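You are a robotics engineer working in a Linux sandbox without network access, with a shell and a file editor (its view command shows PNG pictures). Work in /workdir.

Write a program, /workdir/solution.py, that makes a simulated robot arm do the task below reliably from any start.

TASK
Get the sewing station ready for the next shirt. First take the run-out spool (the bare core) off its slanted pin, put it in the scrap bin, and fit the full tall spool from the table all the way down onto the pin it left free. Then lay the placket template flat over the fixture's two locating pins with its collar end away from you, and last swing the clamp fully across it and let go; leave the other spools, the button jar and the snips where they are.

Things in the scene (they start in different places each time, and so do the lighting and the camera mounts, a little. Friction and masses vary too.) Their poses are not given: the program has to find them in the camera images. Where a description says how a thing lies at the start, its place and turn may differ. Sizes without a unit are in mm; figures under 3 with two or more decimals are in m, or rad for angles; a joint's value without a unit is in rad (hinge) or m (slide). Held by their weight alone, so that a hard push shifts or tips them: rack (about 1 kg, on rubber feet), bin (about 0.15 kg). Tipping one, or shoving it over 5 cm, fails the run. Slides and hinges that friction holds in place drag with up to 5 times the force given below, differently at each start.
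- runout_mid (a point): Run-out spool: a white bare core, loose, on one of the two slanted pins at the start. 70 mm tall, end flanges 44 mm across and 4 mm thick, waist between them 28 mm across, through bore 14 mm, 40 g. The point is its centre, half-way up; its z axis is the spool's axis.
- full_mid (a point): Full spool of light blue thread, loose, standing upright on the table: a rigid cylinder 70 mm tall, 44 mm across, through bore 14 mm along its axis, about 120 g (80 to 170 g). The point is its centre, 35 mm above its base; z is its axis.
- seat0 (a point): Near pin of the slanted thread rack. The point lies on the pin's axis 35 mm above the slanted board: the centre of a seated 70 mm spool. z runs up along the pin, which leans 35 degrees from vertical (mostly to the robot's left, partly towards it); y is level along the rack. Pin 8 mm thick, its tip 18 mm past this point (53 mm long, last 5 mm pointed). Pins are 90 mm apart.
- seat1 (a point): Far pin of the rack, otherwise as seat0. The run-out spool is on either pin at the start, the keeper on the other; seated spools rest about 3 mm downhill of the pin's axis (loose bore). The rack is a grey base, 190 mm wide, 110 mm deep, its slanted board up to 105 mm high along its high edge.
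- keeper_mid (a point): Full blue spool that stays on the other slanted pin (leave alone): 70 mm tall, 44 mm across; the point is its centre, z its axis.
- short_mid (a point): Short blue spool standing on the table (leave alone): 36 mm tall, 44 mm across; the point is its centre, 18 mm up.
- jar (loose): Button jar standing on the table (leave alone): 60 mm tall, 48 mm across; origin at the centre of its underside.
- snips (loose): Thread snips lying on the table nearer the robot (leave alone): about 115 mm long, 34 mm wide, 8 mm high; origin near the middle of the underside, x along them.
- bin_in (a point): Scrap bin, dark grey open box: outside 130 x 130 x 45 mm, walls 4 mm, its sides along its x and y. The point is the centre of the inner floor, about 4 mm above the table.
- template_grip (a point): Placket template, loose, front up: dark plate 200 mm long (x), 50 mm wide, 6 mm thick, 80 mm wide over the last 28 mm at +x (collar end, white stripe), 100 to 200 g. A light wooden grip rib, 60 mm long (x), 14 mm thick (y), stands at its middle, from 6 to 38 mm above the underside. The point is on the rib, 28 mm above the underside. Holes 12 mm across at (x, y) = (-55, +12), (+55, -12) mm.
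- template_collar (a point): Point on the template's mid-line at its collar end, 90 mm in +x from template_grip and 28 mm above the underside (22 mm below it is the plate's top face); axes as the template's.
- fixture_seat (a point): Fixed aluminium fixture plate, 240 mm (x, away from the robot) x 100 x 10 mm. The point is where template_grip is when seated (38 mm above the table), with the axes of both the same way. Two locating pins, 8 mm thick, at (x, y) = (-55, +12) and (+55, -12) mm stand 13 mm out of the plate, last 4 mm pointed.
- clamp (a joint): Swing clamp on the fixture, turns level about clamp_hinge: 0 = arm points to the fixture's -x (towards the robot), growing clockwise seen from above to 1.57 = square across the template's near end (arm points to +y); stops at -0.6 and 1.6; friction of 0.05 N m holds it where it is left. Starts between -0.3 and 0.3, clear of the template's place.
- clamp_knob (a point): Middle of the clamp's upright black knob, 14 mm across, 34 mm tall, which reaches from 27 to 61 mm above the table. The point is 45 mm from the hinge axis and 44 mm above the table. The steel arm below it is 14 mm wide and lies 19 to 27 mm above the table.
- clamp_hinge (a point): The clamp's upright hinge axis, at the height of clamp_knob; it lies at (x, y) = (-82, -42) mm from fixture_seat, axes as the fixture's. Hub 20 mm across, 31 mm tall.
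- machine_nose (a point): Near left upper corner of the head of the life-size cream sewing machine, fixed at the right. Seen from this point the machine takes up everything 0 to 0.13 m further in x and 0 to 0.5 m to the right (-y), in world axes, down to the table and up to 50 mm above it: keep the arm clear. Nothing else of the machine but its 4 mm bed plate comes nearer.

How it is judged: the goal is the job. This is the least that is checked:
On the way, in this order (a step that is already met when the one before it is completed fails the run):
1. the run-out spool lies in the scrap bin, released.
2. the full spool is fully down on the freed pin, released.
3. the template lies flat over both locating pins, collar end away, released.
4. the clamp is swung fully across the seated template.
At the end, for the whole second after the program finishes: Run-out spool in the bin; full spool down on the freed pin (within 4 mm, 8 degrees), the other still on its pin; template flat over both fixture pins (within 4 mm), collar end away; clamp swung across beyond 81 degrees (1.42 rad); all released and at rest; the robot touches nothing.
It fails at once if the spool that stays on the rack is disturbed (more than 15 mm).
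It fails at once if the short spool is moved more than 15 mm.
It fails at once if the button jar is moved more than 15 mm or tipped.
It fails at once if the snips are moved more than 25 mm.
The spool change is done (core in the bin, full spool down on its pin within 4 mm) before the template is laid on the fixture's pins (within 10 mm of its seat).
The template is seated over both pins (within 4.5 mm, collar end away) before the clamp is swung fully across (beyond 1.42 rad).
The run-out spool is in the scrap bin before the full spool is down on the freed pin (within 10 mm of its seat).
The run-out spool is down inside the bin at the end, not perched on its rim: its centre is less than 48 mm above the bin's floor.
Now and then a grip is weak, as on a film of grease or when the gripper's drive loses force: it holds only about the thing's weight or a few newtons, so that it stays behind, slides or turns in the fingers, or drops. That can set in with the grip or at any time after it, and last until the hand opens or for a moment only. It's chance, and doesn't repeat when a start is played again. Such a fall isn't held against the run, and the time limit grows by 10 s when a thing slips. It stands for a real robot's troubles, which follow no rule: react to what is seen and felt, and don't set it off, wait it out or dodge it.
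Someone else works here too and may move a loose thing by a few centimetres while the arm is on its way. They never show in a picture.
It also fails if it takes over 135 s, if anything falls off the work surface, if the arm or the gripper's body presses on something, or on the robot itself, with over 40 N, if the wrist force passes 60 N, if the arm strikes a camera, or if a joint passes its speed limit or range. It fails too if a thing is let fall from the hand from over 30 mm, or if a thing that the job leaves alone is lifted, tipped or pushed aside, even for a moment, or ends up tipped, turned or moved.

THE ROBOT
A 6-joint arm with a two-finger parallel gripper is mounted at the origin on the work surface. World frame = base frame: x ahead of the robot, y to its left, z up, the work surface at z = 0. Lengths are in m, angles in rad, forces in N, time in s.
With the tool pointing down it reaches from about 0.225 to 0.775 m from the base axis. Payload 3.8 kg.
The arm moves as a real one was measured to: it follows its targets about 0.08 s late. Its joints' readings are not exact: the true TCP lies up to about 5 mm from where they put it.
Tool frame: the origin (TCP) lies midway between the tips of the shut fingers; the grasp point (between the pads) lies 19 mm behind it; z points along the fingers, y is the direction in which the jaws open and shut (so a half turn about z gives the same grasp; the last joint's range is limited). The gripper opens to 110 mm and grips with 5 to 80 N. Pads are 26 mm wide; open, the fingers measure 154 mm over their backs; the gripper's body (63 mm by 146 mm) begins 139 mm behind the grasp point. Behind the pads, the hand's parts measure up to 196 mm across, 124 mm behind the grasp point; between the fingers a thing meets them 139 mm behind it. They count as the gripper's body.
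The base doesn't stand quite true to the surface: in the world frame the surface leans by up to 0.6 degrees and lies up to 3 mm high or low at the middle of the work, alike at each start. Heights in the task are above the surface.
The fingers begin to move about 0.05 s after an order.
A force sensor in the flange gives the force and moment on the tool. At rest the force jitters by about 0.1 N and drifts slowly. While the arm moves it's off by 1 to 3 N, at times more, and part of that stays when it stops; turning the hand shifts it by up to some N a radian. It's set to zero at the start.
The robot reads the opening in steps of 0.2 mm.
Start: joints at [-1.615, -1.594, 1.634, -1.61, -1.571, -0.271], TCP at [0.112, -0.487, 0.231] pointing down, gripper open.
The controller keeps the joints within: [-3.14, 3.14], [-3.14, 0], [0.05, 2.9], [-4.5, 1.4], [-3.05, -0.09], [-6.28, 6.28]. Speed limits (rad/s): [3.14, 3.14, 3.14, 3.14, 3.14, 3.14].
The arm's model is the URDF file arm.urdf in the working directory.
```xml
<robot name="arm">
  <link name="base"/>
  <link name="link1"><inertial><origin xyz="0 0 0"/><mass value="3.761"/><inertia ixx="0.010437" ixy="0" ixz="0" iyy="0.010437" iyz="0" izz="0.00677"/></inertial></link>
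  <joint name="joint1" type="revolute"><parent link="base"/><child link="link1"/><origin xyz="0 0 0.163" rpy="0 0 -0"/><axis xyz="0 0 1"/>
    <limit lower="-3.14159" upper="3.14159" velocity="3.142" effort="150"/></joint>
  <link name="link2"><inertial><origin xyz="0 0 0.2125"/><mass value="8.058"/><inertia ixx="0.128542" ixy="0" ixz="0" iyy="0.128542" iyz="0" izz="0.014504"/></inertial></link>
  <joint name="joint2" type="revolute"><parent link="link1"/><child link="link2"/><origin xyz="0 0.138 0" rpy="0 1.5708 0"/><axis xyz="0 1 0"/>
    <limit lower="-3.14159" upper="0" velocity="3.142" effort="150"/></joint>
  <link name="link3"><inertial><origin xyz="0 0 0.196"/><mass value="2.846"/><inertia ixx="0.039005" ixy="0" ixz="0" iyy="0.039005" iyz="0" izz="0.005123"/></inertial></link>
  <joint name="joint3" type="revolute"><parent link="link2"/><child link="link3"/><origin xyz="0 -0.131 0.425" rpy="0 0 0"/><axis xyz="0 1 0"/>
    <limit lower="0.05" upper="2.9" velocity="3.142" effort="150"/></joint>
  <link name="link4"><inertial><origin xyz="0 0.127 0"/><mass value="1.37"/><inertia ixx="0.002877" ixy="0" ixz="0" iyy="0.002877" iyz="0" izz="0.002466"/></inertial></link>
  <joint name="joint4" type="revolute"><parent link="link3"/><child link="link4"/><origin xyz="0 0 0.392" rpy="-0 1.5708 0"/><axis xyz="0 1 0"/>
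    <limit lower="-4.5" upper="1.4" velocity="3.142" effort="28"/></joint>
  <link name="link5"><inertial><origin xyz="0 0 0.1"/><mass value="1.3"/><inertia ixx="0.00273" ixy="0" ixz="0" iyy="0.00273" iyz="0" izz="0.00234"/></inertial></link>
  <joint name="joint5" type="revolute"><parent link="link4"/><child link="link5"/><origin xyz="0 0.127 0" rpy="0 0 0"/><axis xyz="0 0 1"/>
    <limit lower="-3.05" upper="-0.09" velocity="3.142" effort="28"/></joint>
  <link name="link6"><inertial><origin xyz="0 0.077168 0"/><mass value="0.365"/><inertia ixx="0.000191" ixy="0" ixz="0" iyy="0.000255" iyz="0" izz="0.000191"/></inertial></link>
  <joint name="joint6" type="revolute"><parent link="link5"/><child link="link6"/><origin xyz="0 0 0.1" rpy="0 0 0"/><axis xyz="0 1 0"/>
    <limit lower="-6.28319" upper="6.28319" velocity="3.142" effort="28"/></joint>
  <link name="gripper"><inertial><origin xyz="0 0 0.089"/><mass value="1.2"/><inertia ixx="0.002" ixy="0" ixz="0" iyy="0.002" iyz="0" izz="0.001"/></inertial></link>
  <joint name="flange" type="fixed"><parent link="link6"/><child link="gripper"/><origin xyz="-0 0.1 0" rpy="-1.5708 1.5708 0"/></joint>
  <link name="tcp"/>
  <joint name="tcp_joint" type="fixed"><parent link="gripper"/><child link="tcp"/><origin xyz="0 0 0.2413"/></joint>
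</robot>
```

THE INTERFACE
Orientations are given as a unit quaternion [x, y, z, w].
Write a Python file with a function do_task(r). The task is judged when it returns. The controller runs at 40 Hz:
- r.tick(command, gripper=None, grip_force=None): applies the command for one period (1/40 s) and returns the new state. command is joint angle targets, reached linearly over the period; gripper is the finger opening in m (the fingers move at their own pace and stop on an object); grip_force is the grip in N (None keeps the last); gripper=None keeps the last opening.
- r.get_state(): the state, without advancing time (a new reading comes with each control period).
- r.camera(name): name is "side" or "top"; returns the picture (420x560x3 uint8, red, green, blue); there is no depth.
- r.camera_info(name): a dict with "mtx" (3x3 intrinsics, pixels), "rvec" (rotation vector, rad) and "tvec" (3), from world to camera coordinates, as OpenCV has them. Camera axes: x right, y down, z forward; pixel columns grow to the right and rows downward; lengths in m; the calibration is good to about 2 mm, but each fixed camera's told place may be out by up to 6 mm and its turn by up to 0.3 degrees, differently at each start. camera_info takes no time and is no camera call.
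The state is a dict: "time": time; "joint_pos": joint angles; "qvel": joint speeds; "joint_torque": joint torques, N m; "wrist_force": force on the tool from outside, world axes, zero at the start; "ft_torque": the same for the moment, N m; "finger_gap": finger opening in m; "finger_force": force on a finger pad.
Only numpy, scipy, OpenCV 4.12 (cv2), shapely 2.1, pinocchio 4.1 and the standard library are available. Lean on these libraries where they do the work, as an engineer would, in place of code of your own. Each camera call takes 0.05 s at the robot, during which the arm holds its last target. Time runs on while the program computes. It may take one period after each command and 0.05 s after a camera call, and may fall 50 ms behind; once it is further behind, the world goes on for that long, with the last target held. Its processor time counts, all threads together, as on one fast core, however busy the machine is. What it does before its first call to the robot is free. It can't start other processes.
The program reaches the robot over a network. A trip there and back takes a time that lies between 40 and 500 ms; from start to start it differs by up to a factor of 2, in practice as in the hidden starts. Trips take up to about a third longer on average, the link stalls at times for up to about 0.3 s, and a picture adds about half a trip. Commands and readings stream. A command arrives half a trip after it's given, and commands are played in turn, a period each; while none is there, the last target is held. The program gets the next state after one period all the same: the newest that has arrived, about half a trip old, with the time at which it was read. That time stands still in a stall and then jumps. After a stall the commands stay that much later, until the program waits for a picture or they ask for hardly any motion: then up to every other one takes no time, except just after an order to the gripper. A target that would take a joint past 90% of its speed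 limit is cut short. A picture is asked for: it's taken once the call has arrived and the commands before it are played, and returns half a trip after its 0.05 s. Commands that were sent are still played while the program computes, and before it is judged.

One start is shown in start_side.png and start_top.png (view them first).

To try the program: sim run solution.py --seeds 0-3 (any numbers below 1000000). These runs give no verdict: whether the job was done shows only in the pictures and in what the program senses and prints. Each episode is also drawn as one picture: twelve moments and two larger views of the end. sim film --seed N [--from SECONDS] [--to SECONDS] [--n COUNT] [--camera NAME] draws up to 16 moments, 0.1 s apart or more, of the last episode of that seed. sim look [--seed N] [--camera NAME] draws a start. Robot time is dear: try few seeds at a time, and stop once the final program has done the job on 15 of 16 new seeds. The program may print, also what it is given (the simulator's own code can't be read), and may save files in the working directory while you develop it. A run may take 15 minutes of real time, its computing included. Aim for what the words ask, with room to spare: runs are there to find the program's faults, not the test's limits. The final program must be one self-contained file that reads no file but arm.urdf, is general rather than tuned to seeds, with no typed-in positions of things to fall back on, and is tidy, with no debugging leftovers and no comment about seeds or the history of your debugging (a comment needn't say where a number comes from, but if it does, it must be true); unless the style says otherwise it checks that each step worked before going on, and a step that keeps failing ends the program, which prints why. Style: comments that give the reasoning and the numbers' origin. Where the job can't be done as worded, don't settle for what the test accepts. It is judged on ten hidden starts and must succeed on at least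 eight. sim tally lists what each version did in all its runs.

View /workdir/start_side.png

View /workdir/start_top.png

```bash
cd /workdir; ls -la; sim --help; sim run --help; sim look --help; sim film --help; nproc; python -V
```

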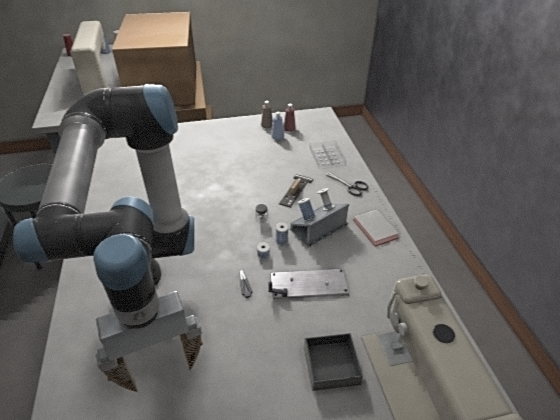

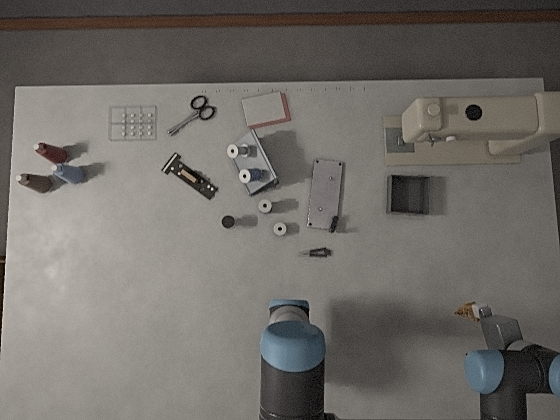

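```text
total 676
drwxr-xr-x  3 agent agent   4096 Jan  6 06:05 .
drwxr-xr-x 23 root  root    4096 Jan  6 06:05 ..
-rw-r--r--  1 agent agent   2853 Jan  1  1970 arm.urdf
drwxr-xr-x  2 agent agent   4096 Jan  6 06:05 pics
-rw-r--r--  1 agent agent 335792 Jan  1  1970 start_side.png
-rw-r--r--  1 agent agent 337655 Jan  1  1970 start_top.png
usage: sim [-h] {run,look,film,tally} ...

positional arguments:
  {run,look,film,tally}

options:
  -h, --help            show this help message and exit
usage: sim run [-h] [--seeds SEEDS] [--film] program

positional arguments:
  program

options:
  -h, --help     show this help message and exit
  --seeds SEEDS
  --film
usage: sim look [-h] [--seed SEED] [--camera CAMERA]

options:
  -h, --help       show this help message and exit
  --seed SEED
  --camera CAMERA
usage: sim film [-h] [--seed SEED] [--from START] [--to STOP] [--n N]
                [--camera CAMERA]

options:
  -h, --help       show this help message and exit
  --seed SEED
  --from START
  --to STOP
  --n N
  --camera CAMERA
4
Python 3.13.15
```

```bash
cd /workdir; ls pics; for s in 0 1; do sim look --seed $s; done; sim look --seed 2 --camera top; ls -la pics; sim tally; python -c "
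import cv2,scipy,numpy;print(cv2.__version__,scipy.__version__,numpy.__version__)"; pip list 2>/dev/null
```

```bash
cd /workdir; python -c "
import cv2
a=cv2.imread('start_top.png')[100:280,140:450]; cv2.imwrite('/tmp/a.png',cv2.resize(a,None,fx=5,fy=5,interpolation=cv2.INTER_CUBIC))
a=cv2.imread('start_side.png')[160:400,220:420]; cv2.imwrite('/tmp/b.png',cv2.resize(a,None,fx=5,fy=5,interpolation=cv2.INTER_CUBIC))"
```

View /tmp/a.png

View /tmp/b.png

```text
picture: /workdir/pics/look_1.png
picture: /workdir/pics/look_2.png
picture: /workdir/pics/look_3.png
total 1000
drwxr-xr-x 2 agent agent   4096 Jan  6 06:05 .
drwxr-xr-x 3 agent agent   4096 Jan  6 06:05 ..
-rw-r--r-- 1 agent agent 334308 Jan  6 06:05 look_1.png
-rw-r--r-- 1 agent agent 336314 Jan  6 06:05 look_2.png
-rw-r--r-- 1 agent agent 339397 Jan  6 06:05 look_3.png
no runs yet
4.12.0 1.16.1 2.3.5
```

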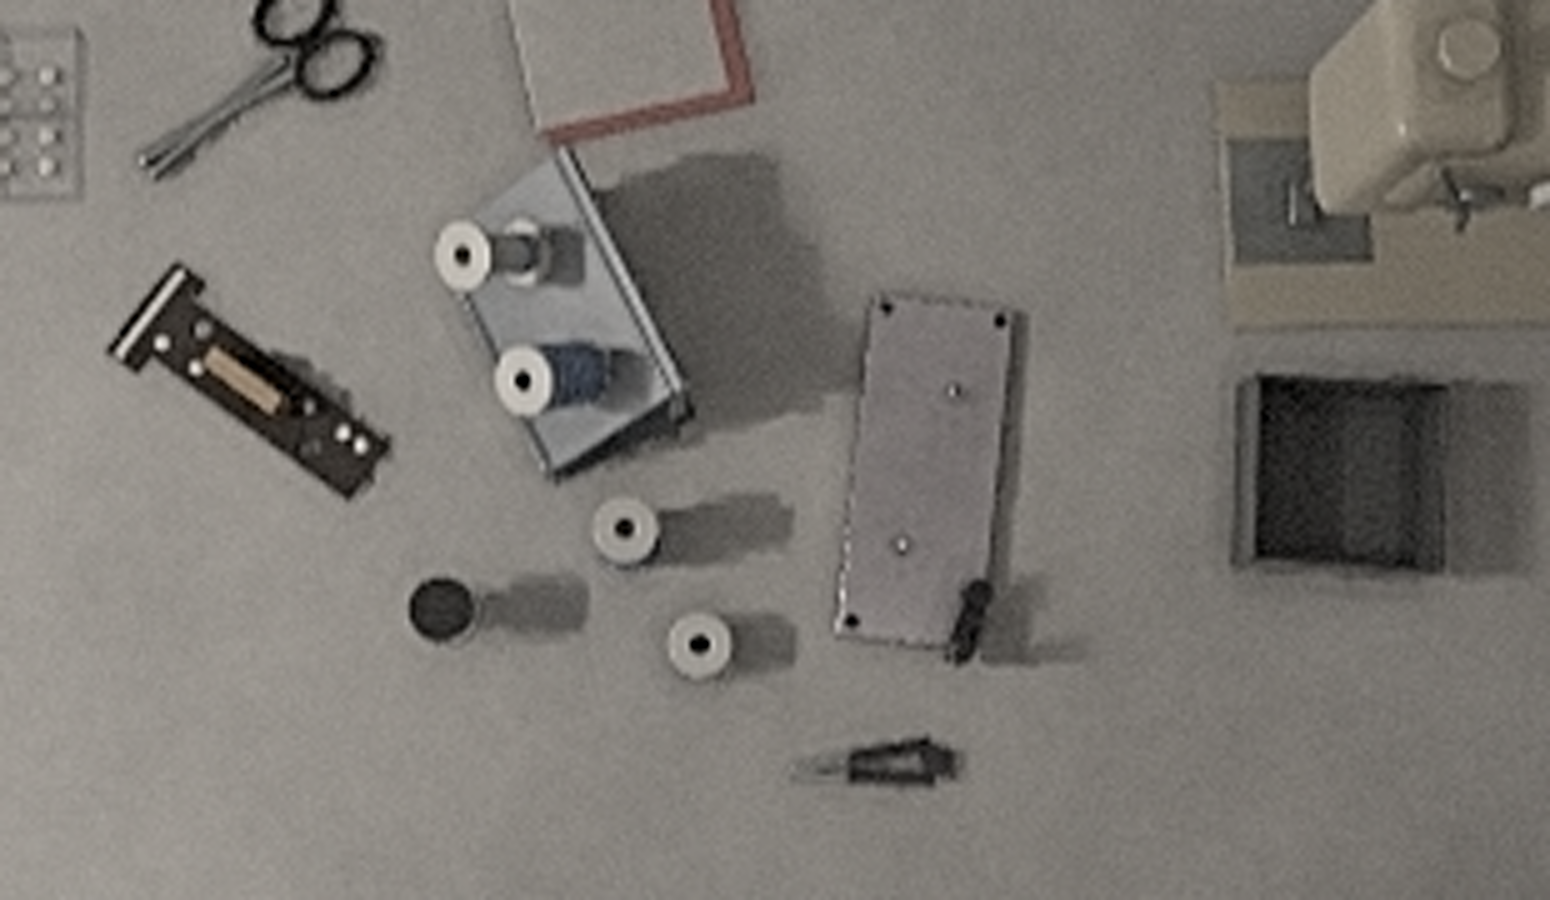

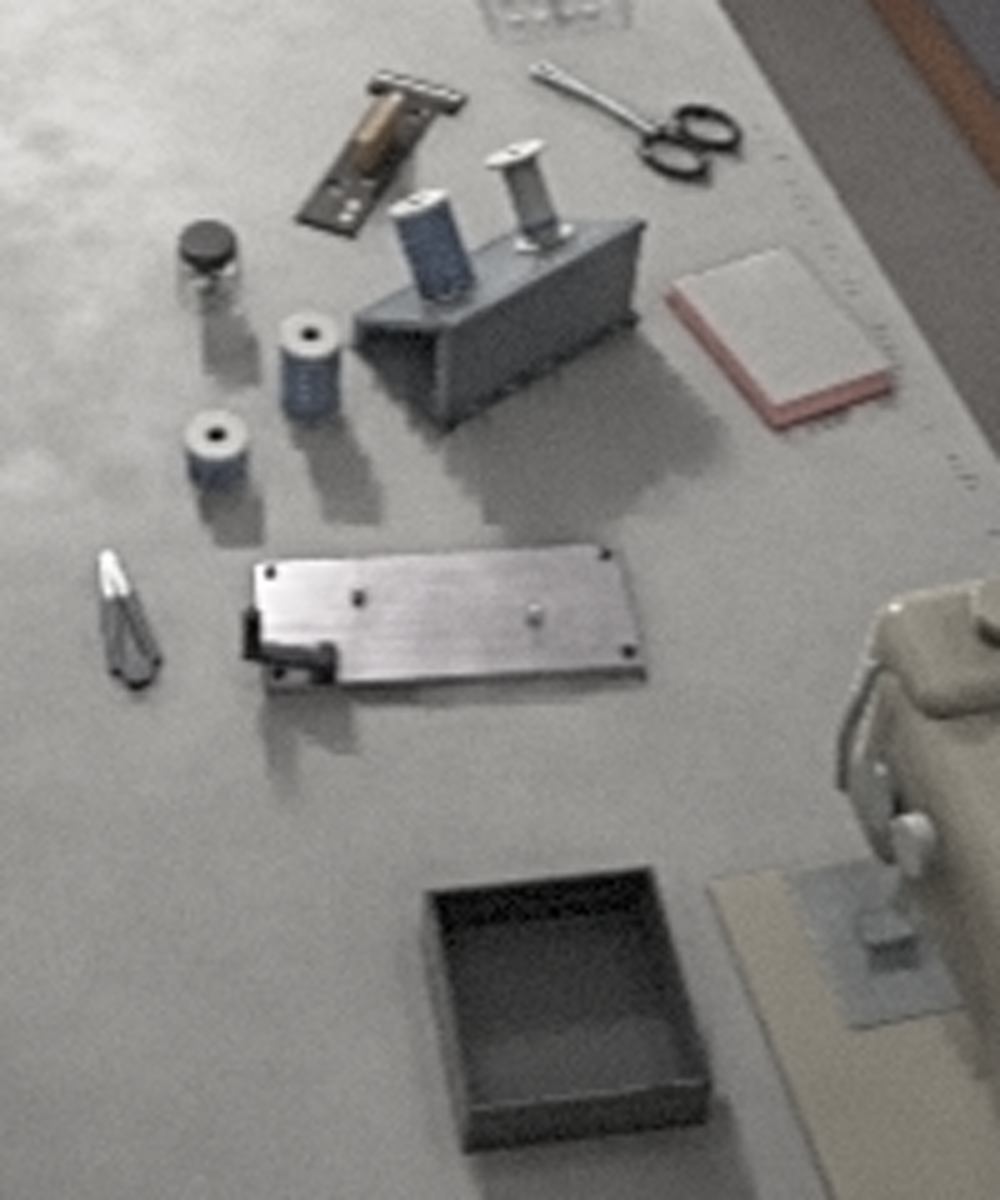

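```bash
cd /workdir; mkdir -p data; cat > cap.py <<'E'
import numpy as np, time, os, pickle
def do_task(r):
    s=r.get_state(); d={'state':s}
    for n in ('top','side'):
        d[n+'_info']=r.camera_info(n); d[n]=[]
        for i in range(4):
            d[n].append(r.camera(n))
        print(n,d[n+'_info'],r.get_state()['time'])
    print(s)
    k=len(os.listdir('data'))
    fn='data/cap_%d.pkl'%int(time.time()*1000)
    pickle.dump(d,open(fn,'wb')); print(fn)
E
time sim run cap.py --seeds 0-3; ls data
```

```text
seed 0: ran (4.94 s)
  peaks (forces smoothed over 0.04 s; joint_speed as a share of its limit): {'wrist_N': 0.03, 'joint_speed': 0.0}
  printed:
    top {'mtx': array([[377.73096196,   0.        , 278.44918335],
           [  0.        , 377.73096196, 209.08212428],
           [  0.        ,   0.        ,   1.        ]]), 'rvec': array([ 2.14735846, -2.16192515,  0.15562771]), 'tvec': array([0.02534912, 0.51521546, 1.23540871])} 1.6833
    side {'mtx': array([[433.30817243,   0.        , 277.95075613],
           [  0.        , 433.30817243, 210.5951403 ],
           [  0.        ,   0.        ,   1.        ]]), 'rvec': array([ 2.2937791 , -0.25261113,  0.1107223 ]), 'tvec': array([-0.48084289,  0.20957449,  1.40842243])} 3.5
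    {'time': 0.0, 'joint_pos': array([-1.615308, -1.594308,  1.633812, -1.610304, -1.5708  , -0.271308]), 'qvel': array([ 0.00072751, -0.00019634, -0.0011224 , -0.00064918, -0.00064536,
            0.00012248]), 'joint_torque': array([ 3.05543247e-01, -2.39343494e+01, -2.45310051e+01, -2.79441352e+00,
            1.51304333e-02,  1.80137603e-03]), 'wrist_force': array([0., 0., 0.]), 'ft_torque': array([-5.24791348e-05, -7.38398192e-04,  4.46664746e-04]), 'finger_force': 0.0, 'finger_gap': 0.110556}
    data/cap_1799215552957.pkl
seed 1: ran (5.81 s)
  peaks (forces smoothed over 0.04 s; joint_speed as a share of its limit): {'wrist_N': 0.03, 'joint_speed': 0.0}
  printed:
    top {'mtx': array([[377.73096196,   0.        , 278.44918335],
           [  0.        , 377.73096196, 209.08212428],
           [  0.        ,   0.        ,   1.        ]]), 'rvec': array([ 2.12634291, -2.16891398,  0.15976306]), 'tvec': array([0.0472242 , 0.51141359, 1.25417393])} 2.075
    side {'mtx': array([[433.30817243,   0.        , 277.95075613],
           [  0.        , 433.30817243, 210.5951403 ],
           [  0.        ,   0.        ,   1.        ]]), 'rvec': array([ 2.29843571, -0.29544774,  0.09104135]), 'tvec': array([-0.46905111,  0.23202523,  1.41004169])} 4.3417
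    {'time': 0.0, 'joint_pos': array([-1.615296, -1.594296,  1.6338  , -1.610304, -1.5708  , -0.271296]), 'qvel': array([ 7.10252163e-05,  2.66441052e-04, -9.82385701e-04, -2.93588706e-04,
            1.18143975e-03,  9.50820113e-04]), 'joint_torque': array([ 3.06495385e-01, -2.39401070e+01, -2.45288320e+01, -2.79376146e+00,
            1.99823175e-02,  4.13385413e-03]), 'wrist_force': array([0., 0., 0.]), 'ft_torque': array([0.00855846, 0.00570531, 0.00322492]), 'finger_force': 0.0, 'finger_gap': 0.110556}
    data/cap_1799215553634.pkl
seed 2: ran (5.9 s)
  peaks (forces smoothed over 0.04 s; joint_speed as a share of its limit): {'wrist_N': 0.03, 'joint_speed': 0.0}
  printed:
    top {'mtx': array([[377.73096196,   0.        , 278.44918335],
           [  0.        , 377.73096196, 209.08212428],
           [  0.        ,   0.        ,   1.        ]]), 'rvec': array([ 2.18149213, -2.14466838,  0.18603684]), 'tvec': array([0.01234456, 0.51898929, 1.26097742])} 2.1167
    side {'mtx': array([[433.30817243,   0.        , 277.95075613],
           [  0.        , 433.30817243, 210.5951403 ],
           [  0.        ,   0.        ,   1.        ]]), 'rvec': array([ 2.32023462, -0.27181697,  0.12146375]), 'tvec': array([-0.49270048,  0.21189084,  1.41899056])} 4.425
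    {'time': 0.0, 'joint_pos': array([-1.615296, -1.594296,  1.6338  , -1.610304, -1.5708  , -0.271296]), 'qvel': array([-4.73602439e-05, -3.26276089e-04,  4.31982848e-04,  8.84441317e-05,
            7.21443178e-04, -5.75567790e-04]), 'joint_torque': array([ 3.05559020e-01, -2.39439773e+01, -2.45311767e+01, -2.79450105e+00,
            1.55288381e-02, -3.11767195e-03]), 'wrist_force': array([0., 0., 0.]), 'ft_torque': array([-0.00013138,  0.00124336,  0.00093761]), 'finger_force': 0.0, 'finger_gap': 0.110556}
    data/cap_1799215553576.pkl
seed 3: ran (4.82 s)
  peaks (forces smoothed over 0.04 s; joint_speed as a share of its limit): {'wrist_N': 0.03, 'joint_speed': 0.0}
  printed:
    top {'mtx': array([[377.73096196,   0.        , 278.44918335],
           [  0.        , 377.73096196, 209.08212428],
           [  0.        ,   0.        ,   1.        ]]), 'rvec': array([ 2.18816608, -2.13813332,  0.11567383]), 'tvec': array([0.03799411, 0.49406603, 1.27420316])} 1.625
    side {'mtx': array([[433.30817243,   0.        , 277.95075613],
           [  0.        , 433.30817243, 210.5951403 ],
           [  0.        ,   0.        ,   1.        ]]), 'rvec': array([ 2.30147505, -0.26625029,  0.11960126]), 'tvec': array([-0.46995695,  0.21337343,  1.39163511])} 3.3917
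    {'time': 0.0, 'joint_pos': array([-1.615296, -1.594296,  1.6338  , -1.610304, -1.570788, -0.271296]), 'qvel': array([-2.03701330e-04,  5.73418850e-04, -6.78214486e-05,  2.77419099e-04,
           -4.13294174e-05, -3.52630527e-04]), 'joint_torque': array([ 3.01884154e-01, -2.39504798e+01, -2.45321658e+01, -2.78957512e+00,
            1.76007602e-02, -5.84556146e-04]), 'wrist_force': array([0., 0., 0.]), 'ft_torque': array([-0.0067376 ,  0.00105529,  0.00513624]), 'finger_force': 0.0, 'finger_gap': 0.110556}
    data/cap_1799215553470.pkl
4 run
cap_1799215552957.pkl
cap_1799215553470.pkl
cap_1799215553576.pkl
cap_1799215553634.pkl

real	0m7.097s
user	0m0.020s
sys	0m0.004s
```

```bash
cd /workdir; cd data; mv cap_1799215552957.pkl s0.pkl; mv cap_1799215553634.pkl s1.pkl; mv cap_1799215553576.pkl s2.pkl; mv cap_1799215553470.pkl s3.pkl; cd ..
cat > cap.py <<'E'
import numpy as np, time, os, pickle
def do_task(r):
    s=r.get_state(); d={'state':s}
    for n in ('top','side'):
        d[n+'_info']=r.camera_info(n); d[n]=[r.camera(n) for i in range(2)]
    fn='data/cap_%d.pkl'%int(abs(d['top_info']['tvec'][0])*1e9)
    pickle.dump(d,open(fn,'wb')); print(fn, r.get_state()['time'])
E
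sim run cap.py --seeds 4-19 > /tmp/o; python - <<'E'
import re,os
t=open('/tmp/o').read()
for s,f,tt in re.findall(r'seed (\d+):.*?(data/cap_\d+.pkl) (\S+)',t,re.S): os.rename(f,f'data/s{s}.pkl'); print(s,tt)
E
python - <<'E'
import pickle,cv2,numpy as np
T=[];S=[]
for s in range(20):
    d=pickle.load(open(f'/workdir/data/s{s}.pkl','rb'))
    T.append(cv2.resize(np.mean(d['top'],0).astype('u1')[80:290,120:470,::-1],None,fx=1.4,fy=1.4,interpolation=cv2.INTER_CUBIC))
    S.append(cv2.resize(np.mean(d['side'],0).astype('u1')[140:420,190:450,::-1],None,fx=1.4,fy=1.4,interpolation=cv2.INTER_CUBIC))
    for n in('top','side'):
        i=d[n+'_info'];R=cv2.Rodrigues(i['rvec'])[0];print(n,(-R.T@i['tvec']).round(3),end=' ')
    print(np.std(d['top'][0].astype(float)-d['top'][1])/1.414)
cv2.imwrite('/tmp/a.png',np.vstack([np.hstack(T[i:i+4]) for i in range(0,20,4)]))
cv2.imwrite('/tmp/b.png',np.vstack([np.hstack(S[i:i+5]) for i in range(0,20,5)]))
E
```

View /tmp/a.png

View /tmp/b.png

```text
4 1.675
5 1.8667
6 1.9917
7 1.8917
8 1.725
9 1.475
10 2.3917
11 1.5083
12 1.75
13 1.9333
14 2.3167
15 1.425
16 2.0917
17 2.3333
18 1.4833
19 1.5417
top [0.343 0.033 1.294] side [ 0.274 -0.988  1.099] 3.223097228249995
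top [0.326 0.043 1.315] side [ 0.274 -0.974  1.113] 3.6192550739375022
top [0.337 0.06  1.32 ] side [ 0.27  -0.97   1.135] 3.4686443246933676
top [0.35  0.044 1.321] side [ 0.254 -0.964  1.1  ] 3.3550059374545045
top [0.327 0.03  1.318] side [ 0.29  -1.001  1.128] 3.459823889193216
top [0.336 0.055 1.306] side [ 0.257 -0.977  1.119] 3.5354324438572884
top [0.363 0.029 1.308] side [ 0.274 -0.987  1.112] 3.3459901133244014
top [0.322 0.034 1.299] side [ 0.256 -0.992  1.119] 3.3649525507755547
top [0.358 0.052 1.31 ] side [ 0.289 -0.986  1.137] 3.57485576765071
top [0.336 0.043 1.319] side [ 0.287 -0.971  1.121] 3.3642603167158276
top [0.363 0.034 1.325] side [ 0.291 -0.969  1.138] 3.3795708684062657
top [0.333 0.035 1.325] side [ 0.281 -0.99   1.141] 3.370055923863232
top [0.345 0.05  1.308] side [ 0.257 -0.969  1.131] 3.294159519521012
top [0.36  0.041 1.321] side [ 0.261 -0.981  1.129] 3.621918873960833
top [0.357 0.043 1.312] side [ 0.265 -0.991  1.117] 3.671994953501443
top [0.333 0.047 1.32 ] side [ 0.269 -0.976  1.129] 3.366184531024674
top [0.337 0.021 1.317] side [ 0.291 -0.999  1.105] 3.3813166831181616
top [0.364 0.055 1.305] side [ 0.269 -0.996  1.102] 3.4388764840507835
top [0.346 0.026 1.318] side [ 0.263 -0.978  1.133] 3.731848749966844
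top [0.359 0.036 1.314] side [ 0.272 -0.988  1.124] 3.4002907428739984
```

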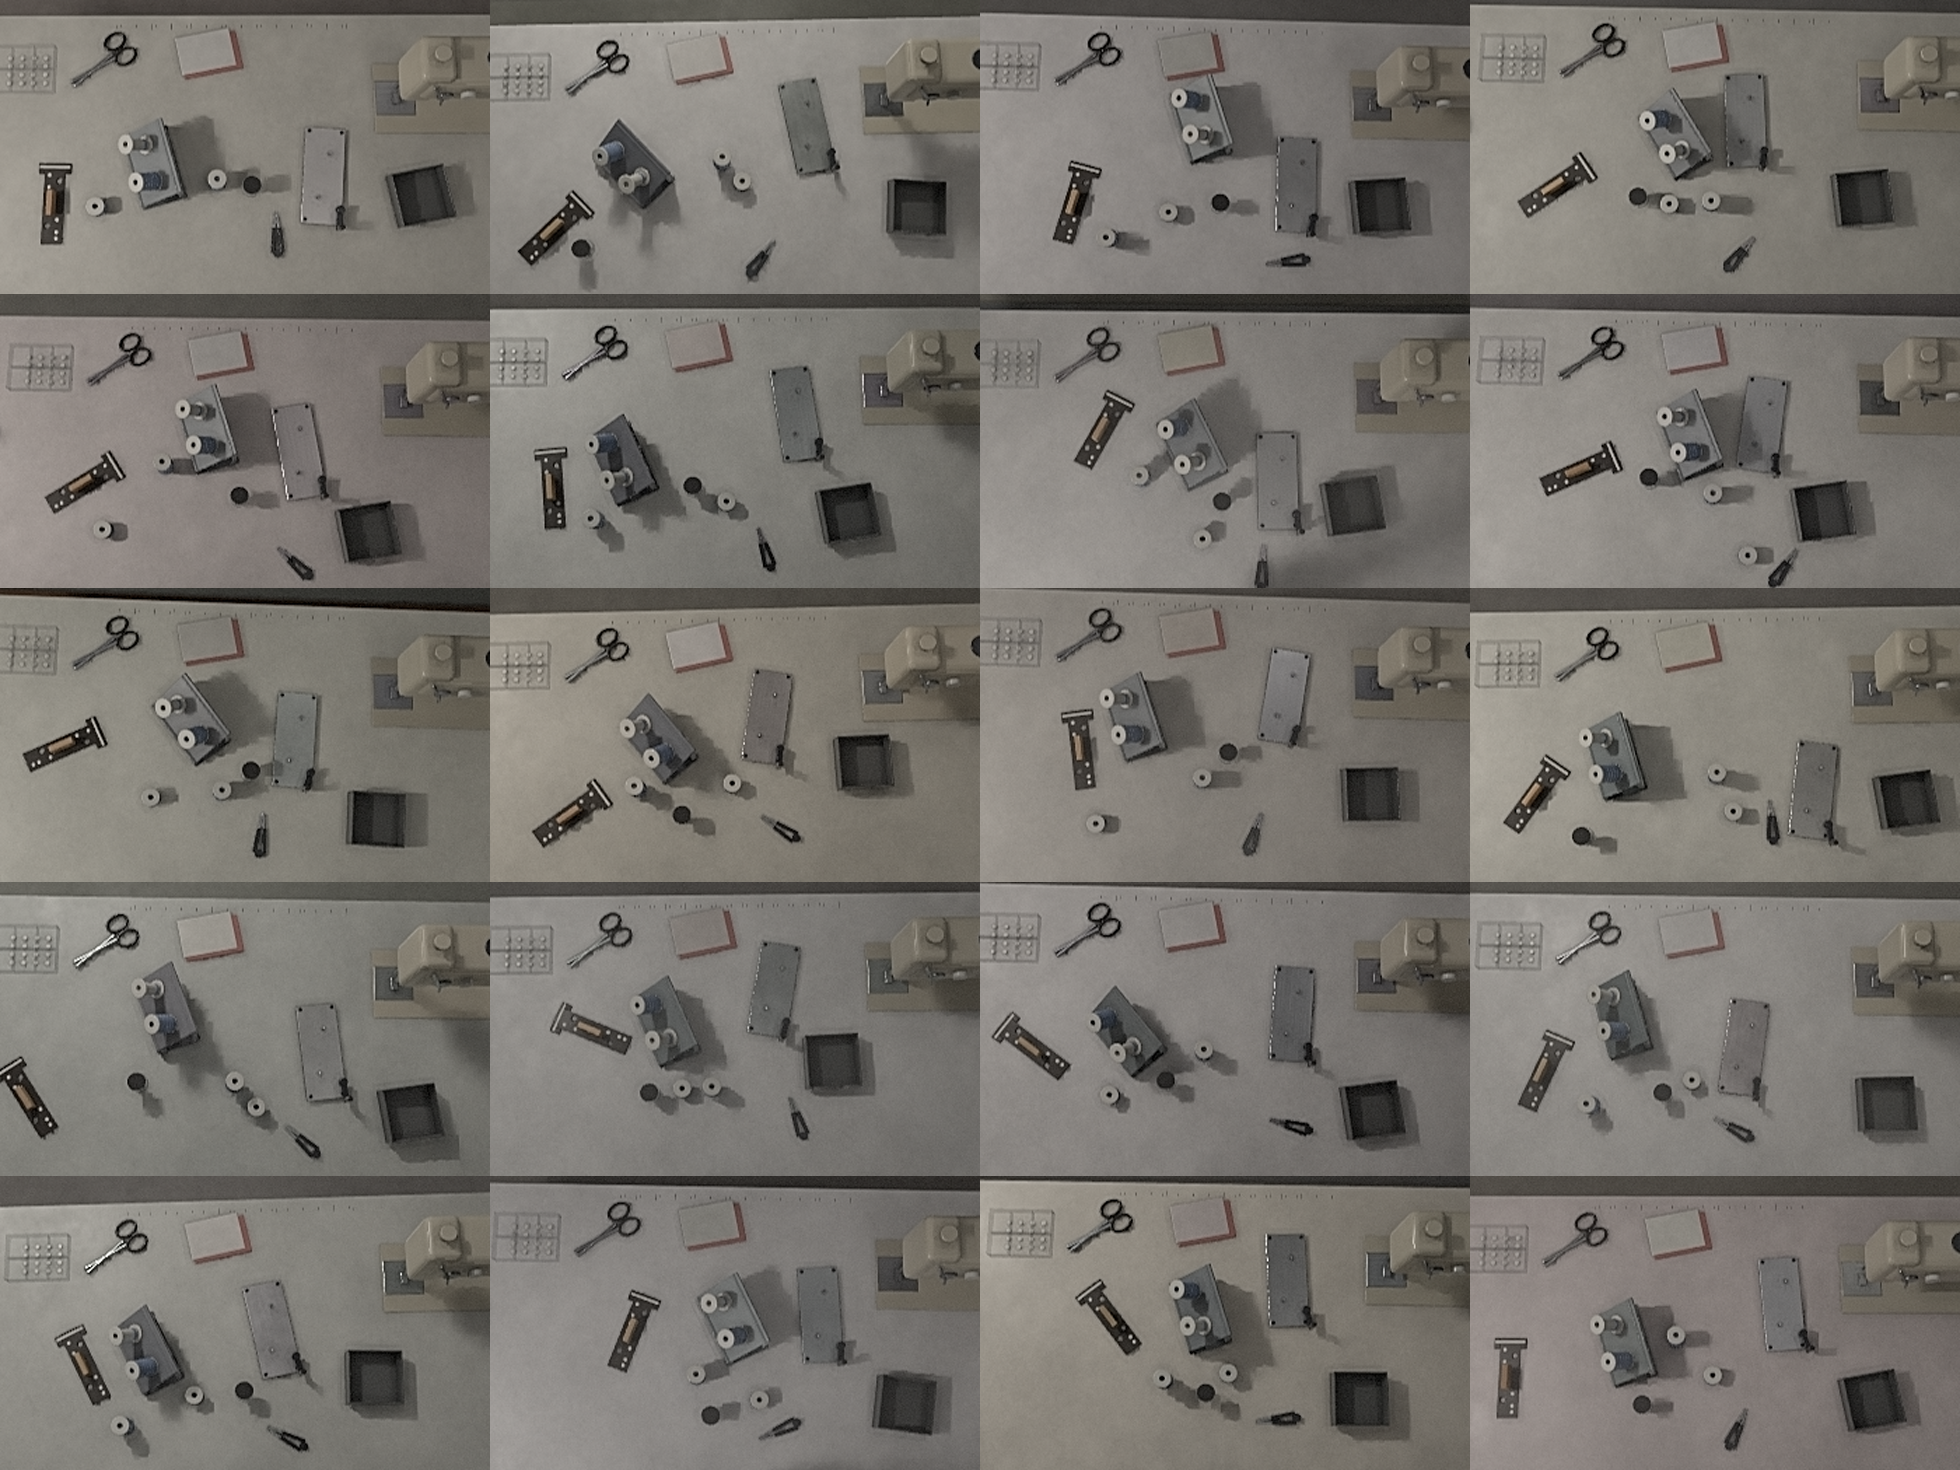

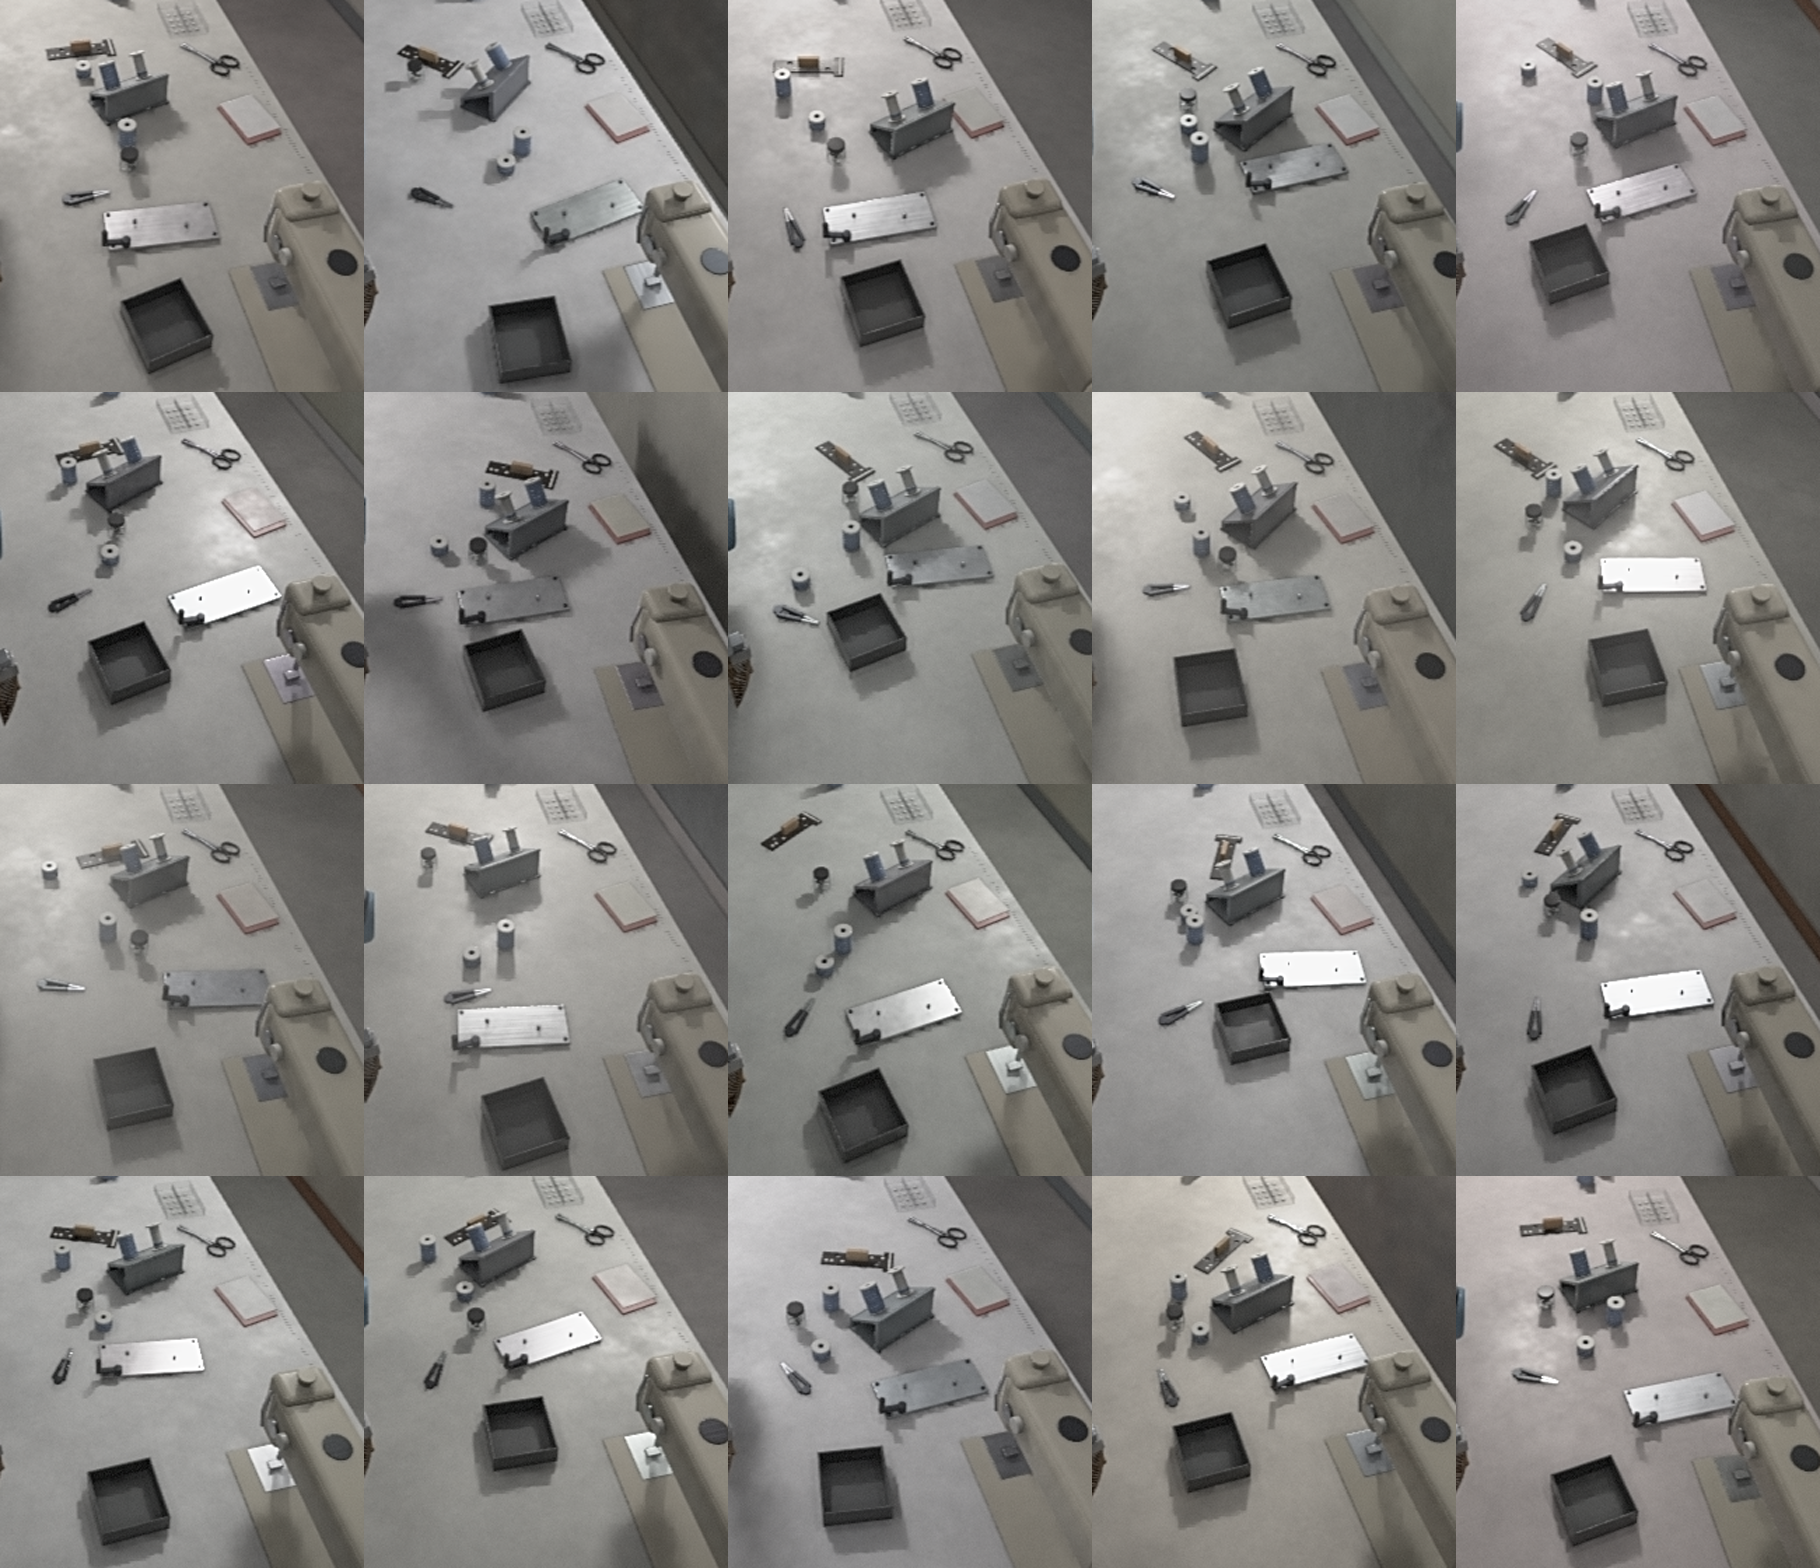

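```bash
cd /workdir; cat > base.py <<'E'
import numpy as np, pinocchio as pin, cv2, pickle
from scipy.spatial.transform import Rotation as Rot
M=pin.buildModelFromUrdf('arm.urdf'); D=M.createData(); F=M.getFrameId('tcp')
def fk(q):
    pin.framesForwardKinematics(M,D,np.asarray(q,float)); T=D.oMf[F]; return T.translation.copy(),T.rotation.copy()
def ik(p,R,q):
    q=np.array(q,float)
    for i in range(100):
        p0,R0=fk(q); e=np.r_[p-p0,pin.log3(R@R0.T)]
        if np.linalg.norm(e)<1e-7:break
        J=pin.computeFrameJacobian(M,D,q,F,pin.LOCAL_WORLD_ALIGNED)
        d=np.linalg.solve(J.T@J+1e-6*np.eye(6),J.T@e); q+=d*min(1,.3/np.abs(d).max())
    return q
def frame(z,y):
    z=np.array(z,float);z/=np.linalg.norm(z);y=np.array(y,float);y-=z*(y@z);y/=np.linalg.norm(y);return np.c_[np.cross(y,z),y,z]
class A:
    def __init__(s,r): s.r=r; s.q=r.get_state()['joint_pos'].copy(); s.log=[]; s.shots=[]
    def tick(s,q,**k):
        s.q=q; st=s.r.tick(q,**k); s.log.append((q.copy(),st)); return st
    def wait(s,t,**k):
        for i in range(int(t*40)): st=s.tick(s.q,**k)
        return st
    def line(s,p,R,T,stop=None):
        p0,R0=fk(s.q); w=pin.log3(R@R0.T); n=int(T*40)
        for i in range(1,n+1):
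            u=i/n; 
            if stop is None: u=u**3*(10-15*u+6*u*u)
            st=s.tick(ik(p0+u*(np.array(p)-p0),pin.exp3(w*u)@R0,s.q))
            if stop and stop(st): return True
    def shot(s,names=('top','side'),n=1):
        s.wait(.3); d={k:np.mean([s.r.camera(k) for i in range(n)],0).astype('f4') for k in names}; d['state']=s.wait(.05); d['q']=s.q; s.shots.append(d)
    def save(s,fn): pickle.dump(dict(log=s.log,shots=s.shots,info={k:s.r.camera_info(k) for k in('top','side')}),open(fn,'wb'))
E
python -c "
from base import *
p,R=fk([-1.615, -1.594, 1.634, -1.61, -1.571, -0.271]);print(p,R.round(2))"
cat base.py > e1.py; cat >> e1.py <<'E'
def do_task(r):
    a=A(r); a.shot()
    p,R=fk(a.q)
    a.line([.35,-.3,.3],frame([0,0,-1],R[:,1]),1.5)
    a.line([.45,0,.15],frame([0,0,-1],R[:,1]),1.5); a.shot()
    a.wait(1.5,gripper=0.,grip_force=20); a.shot()
    a.wait(1,gripper=.06)
    a.line([.3,-.3,.45],frame([0,0,-1],R[:,1]),1.5)
    for j in (0,): print(a.q)
    # close to the top camera, hand level
    a.line([.45,-.1,.6],frame([0,1,-.6],[1,0,0] if R[0,1]>0 else [-1,0,0]),2.5); print(a.q)
    R1=frame([0,1,0],[1,0,0] if R[0,1]>0 else [-1,0,0])
    a.line([.4,.12,.85],R1,2.5); a.shot(n=2); print(a.q)
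    for k in (1,2):
        a.line([.4,.12,.85],R1@pin.exp3(np.array([0,0,k*np.pi/4])),1); a.shot(n=2)
    a.line([.4,.12,.85],R1,1.5)
    a.wait(1,gripper=0.); a.shot(n=2)
    a.save('data/e1.pkl')
E
python - <<'E'
import sys; sys.path.insert(0,'/workdir')
import os; os.chdir('/workdir')
import e1,numpy as np
class R:
    q=np.array([-1.615, -1.594, 1.634, -1.61, -1.571, -0.271]);m=0
    def get_state(s):return {'joint_pos':s.q}
    def tick(s,q,**k): s.m=max(s.m,np.abs(q-s.q).max()*40); s.q=q; return s.get_state()
    def camera(s,n): return np.zeros((2,2,3))
    def camera_info(s,n): return 0
r=R();e1.do_task(r);print(r.m)
E
```

```text
[ 0.11252105 -0.48700064  0.23082812] [[-0.22  0.97 -0.  ]
 [ 0.97  0.22  0.  ]
 [ 0.    0.   -1.  ]]
[-1.1067402  -1.64589344  1.09707303 -1.0219824  -1.5707999   0.23725973]
[-0.94421952 -1.06735053  0.29629253  0.13349523 -1.04358515  0.35653196]
[-0.80512523 -1.06371429 -0.00163541  1.06699336 -0.80433279 -0.00114967]
21.912408901552382
```

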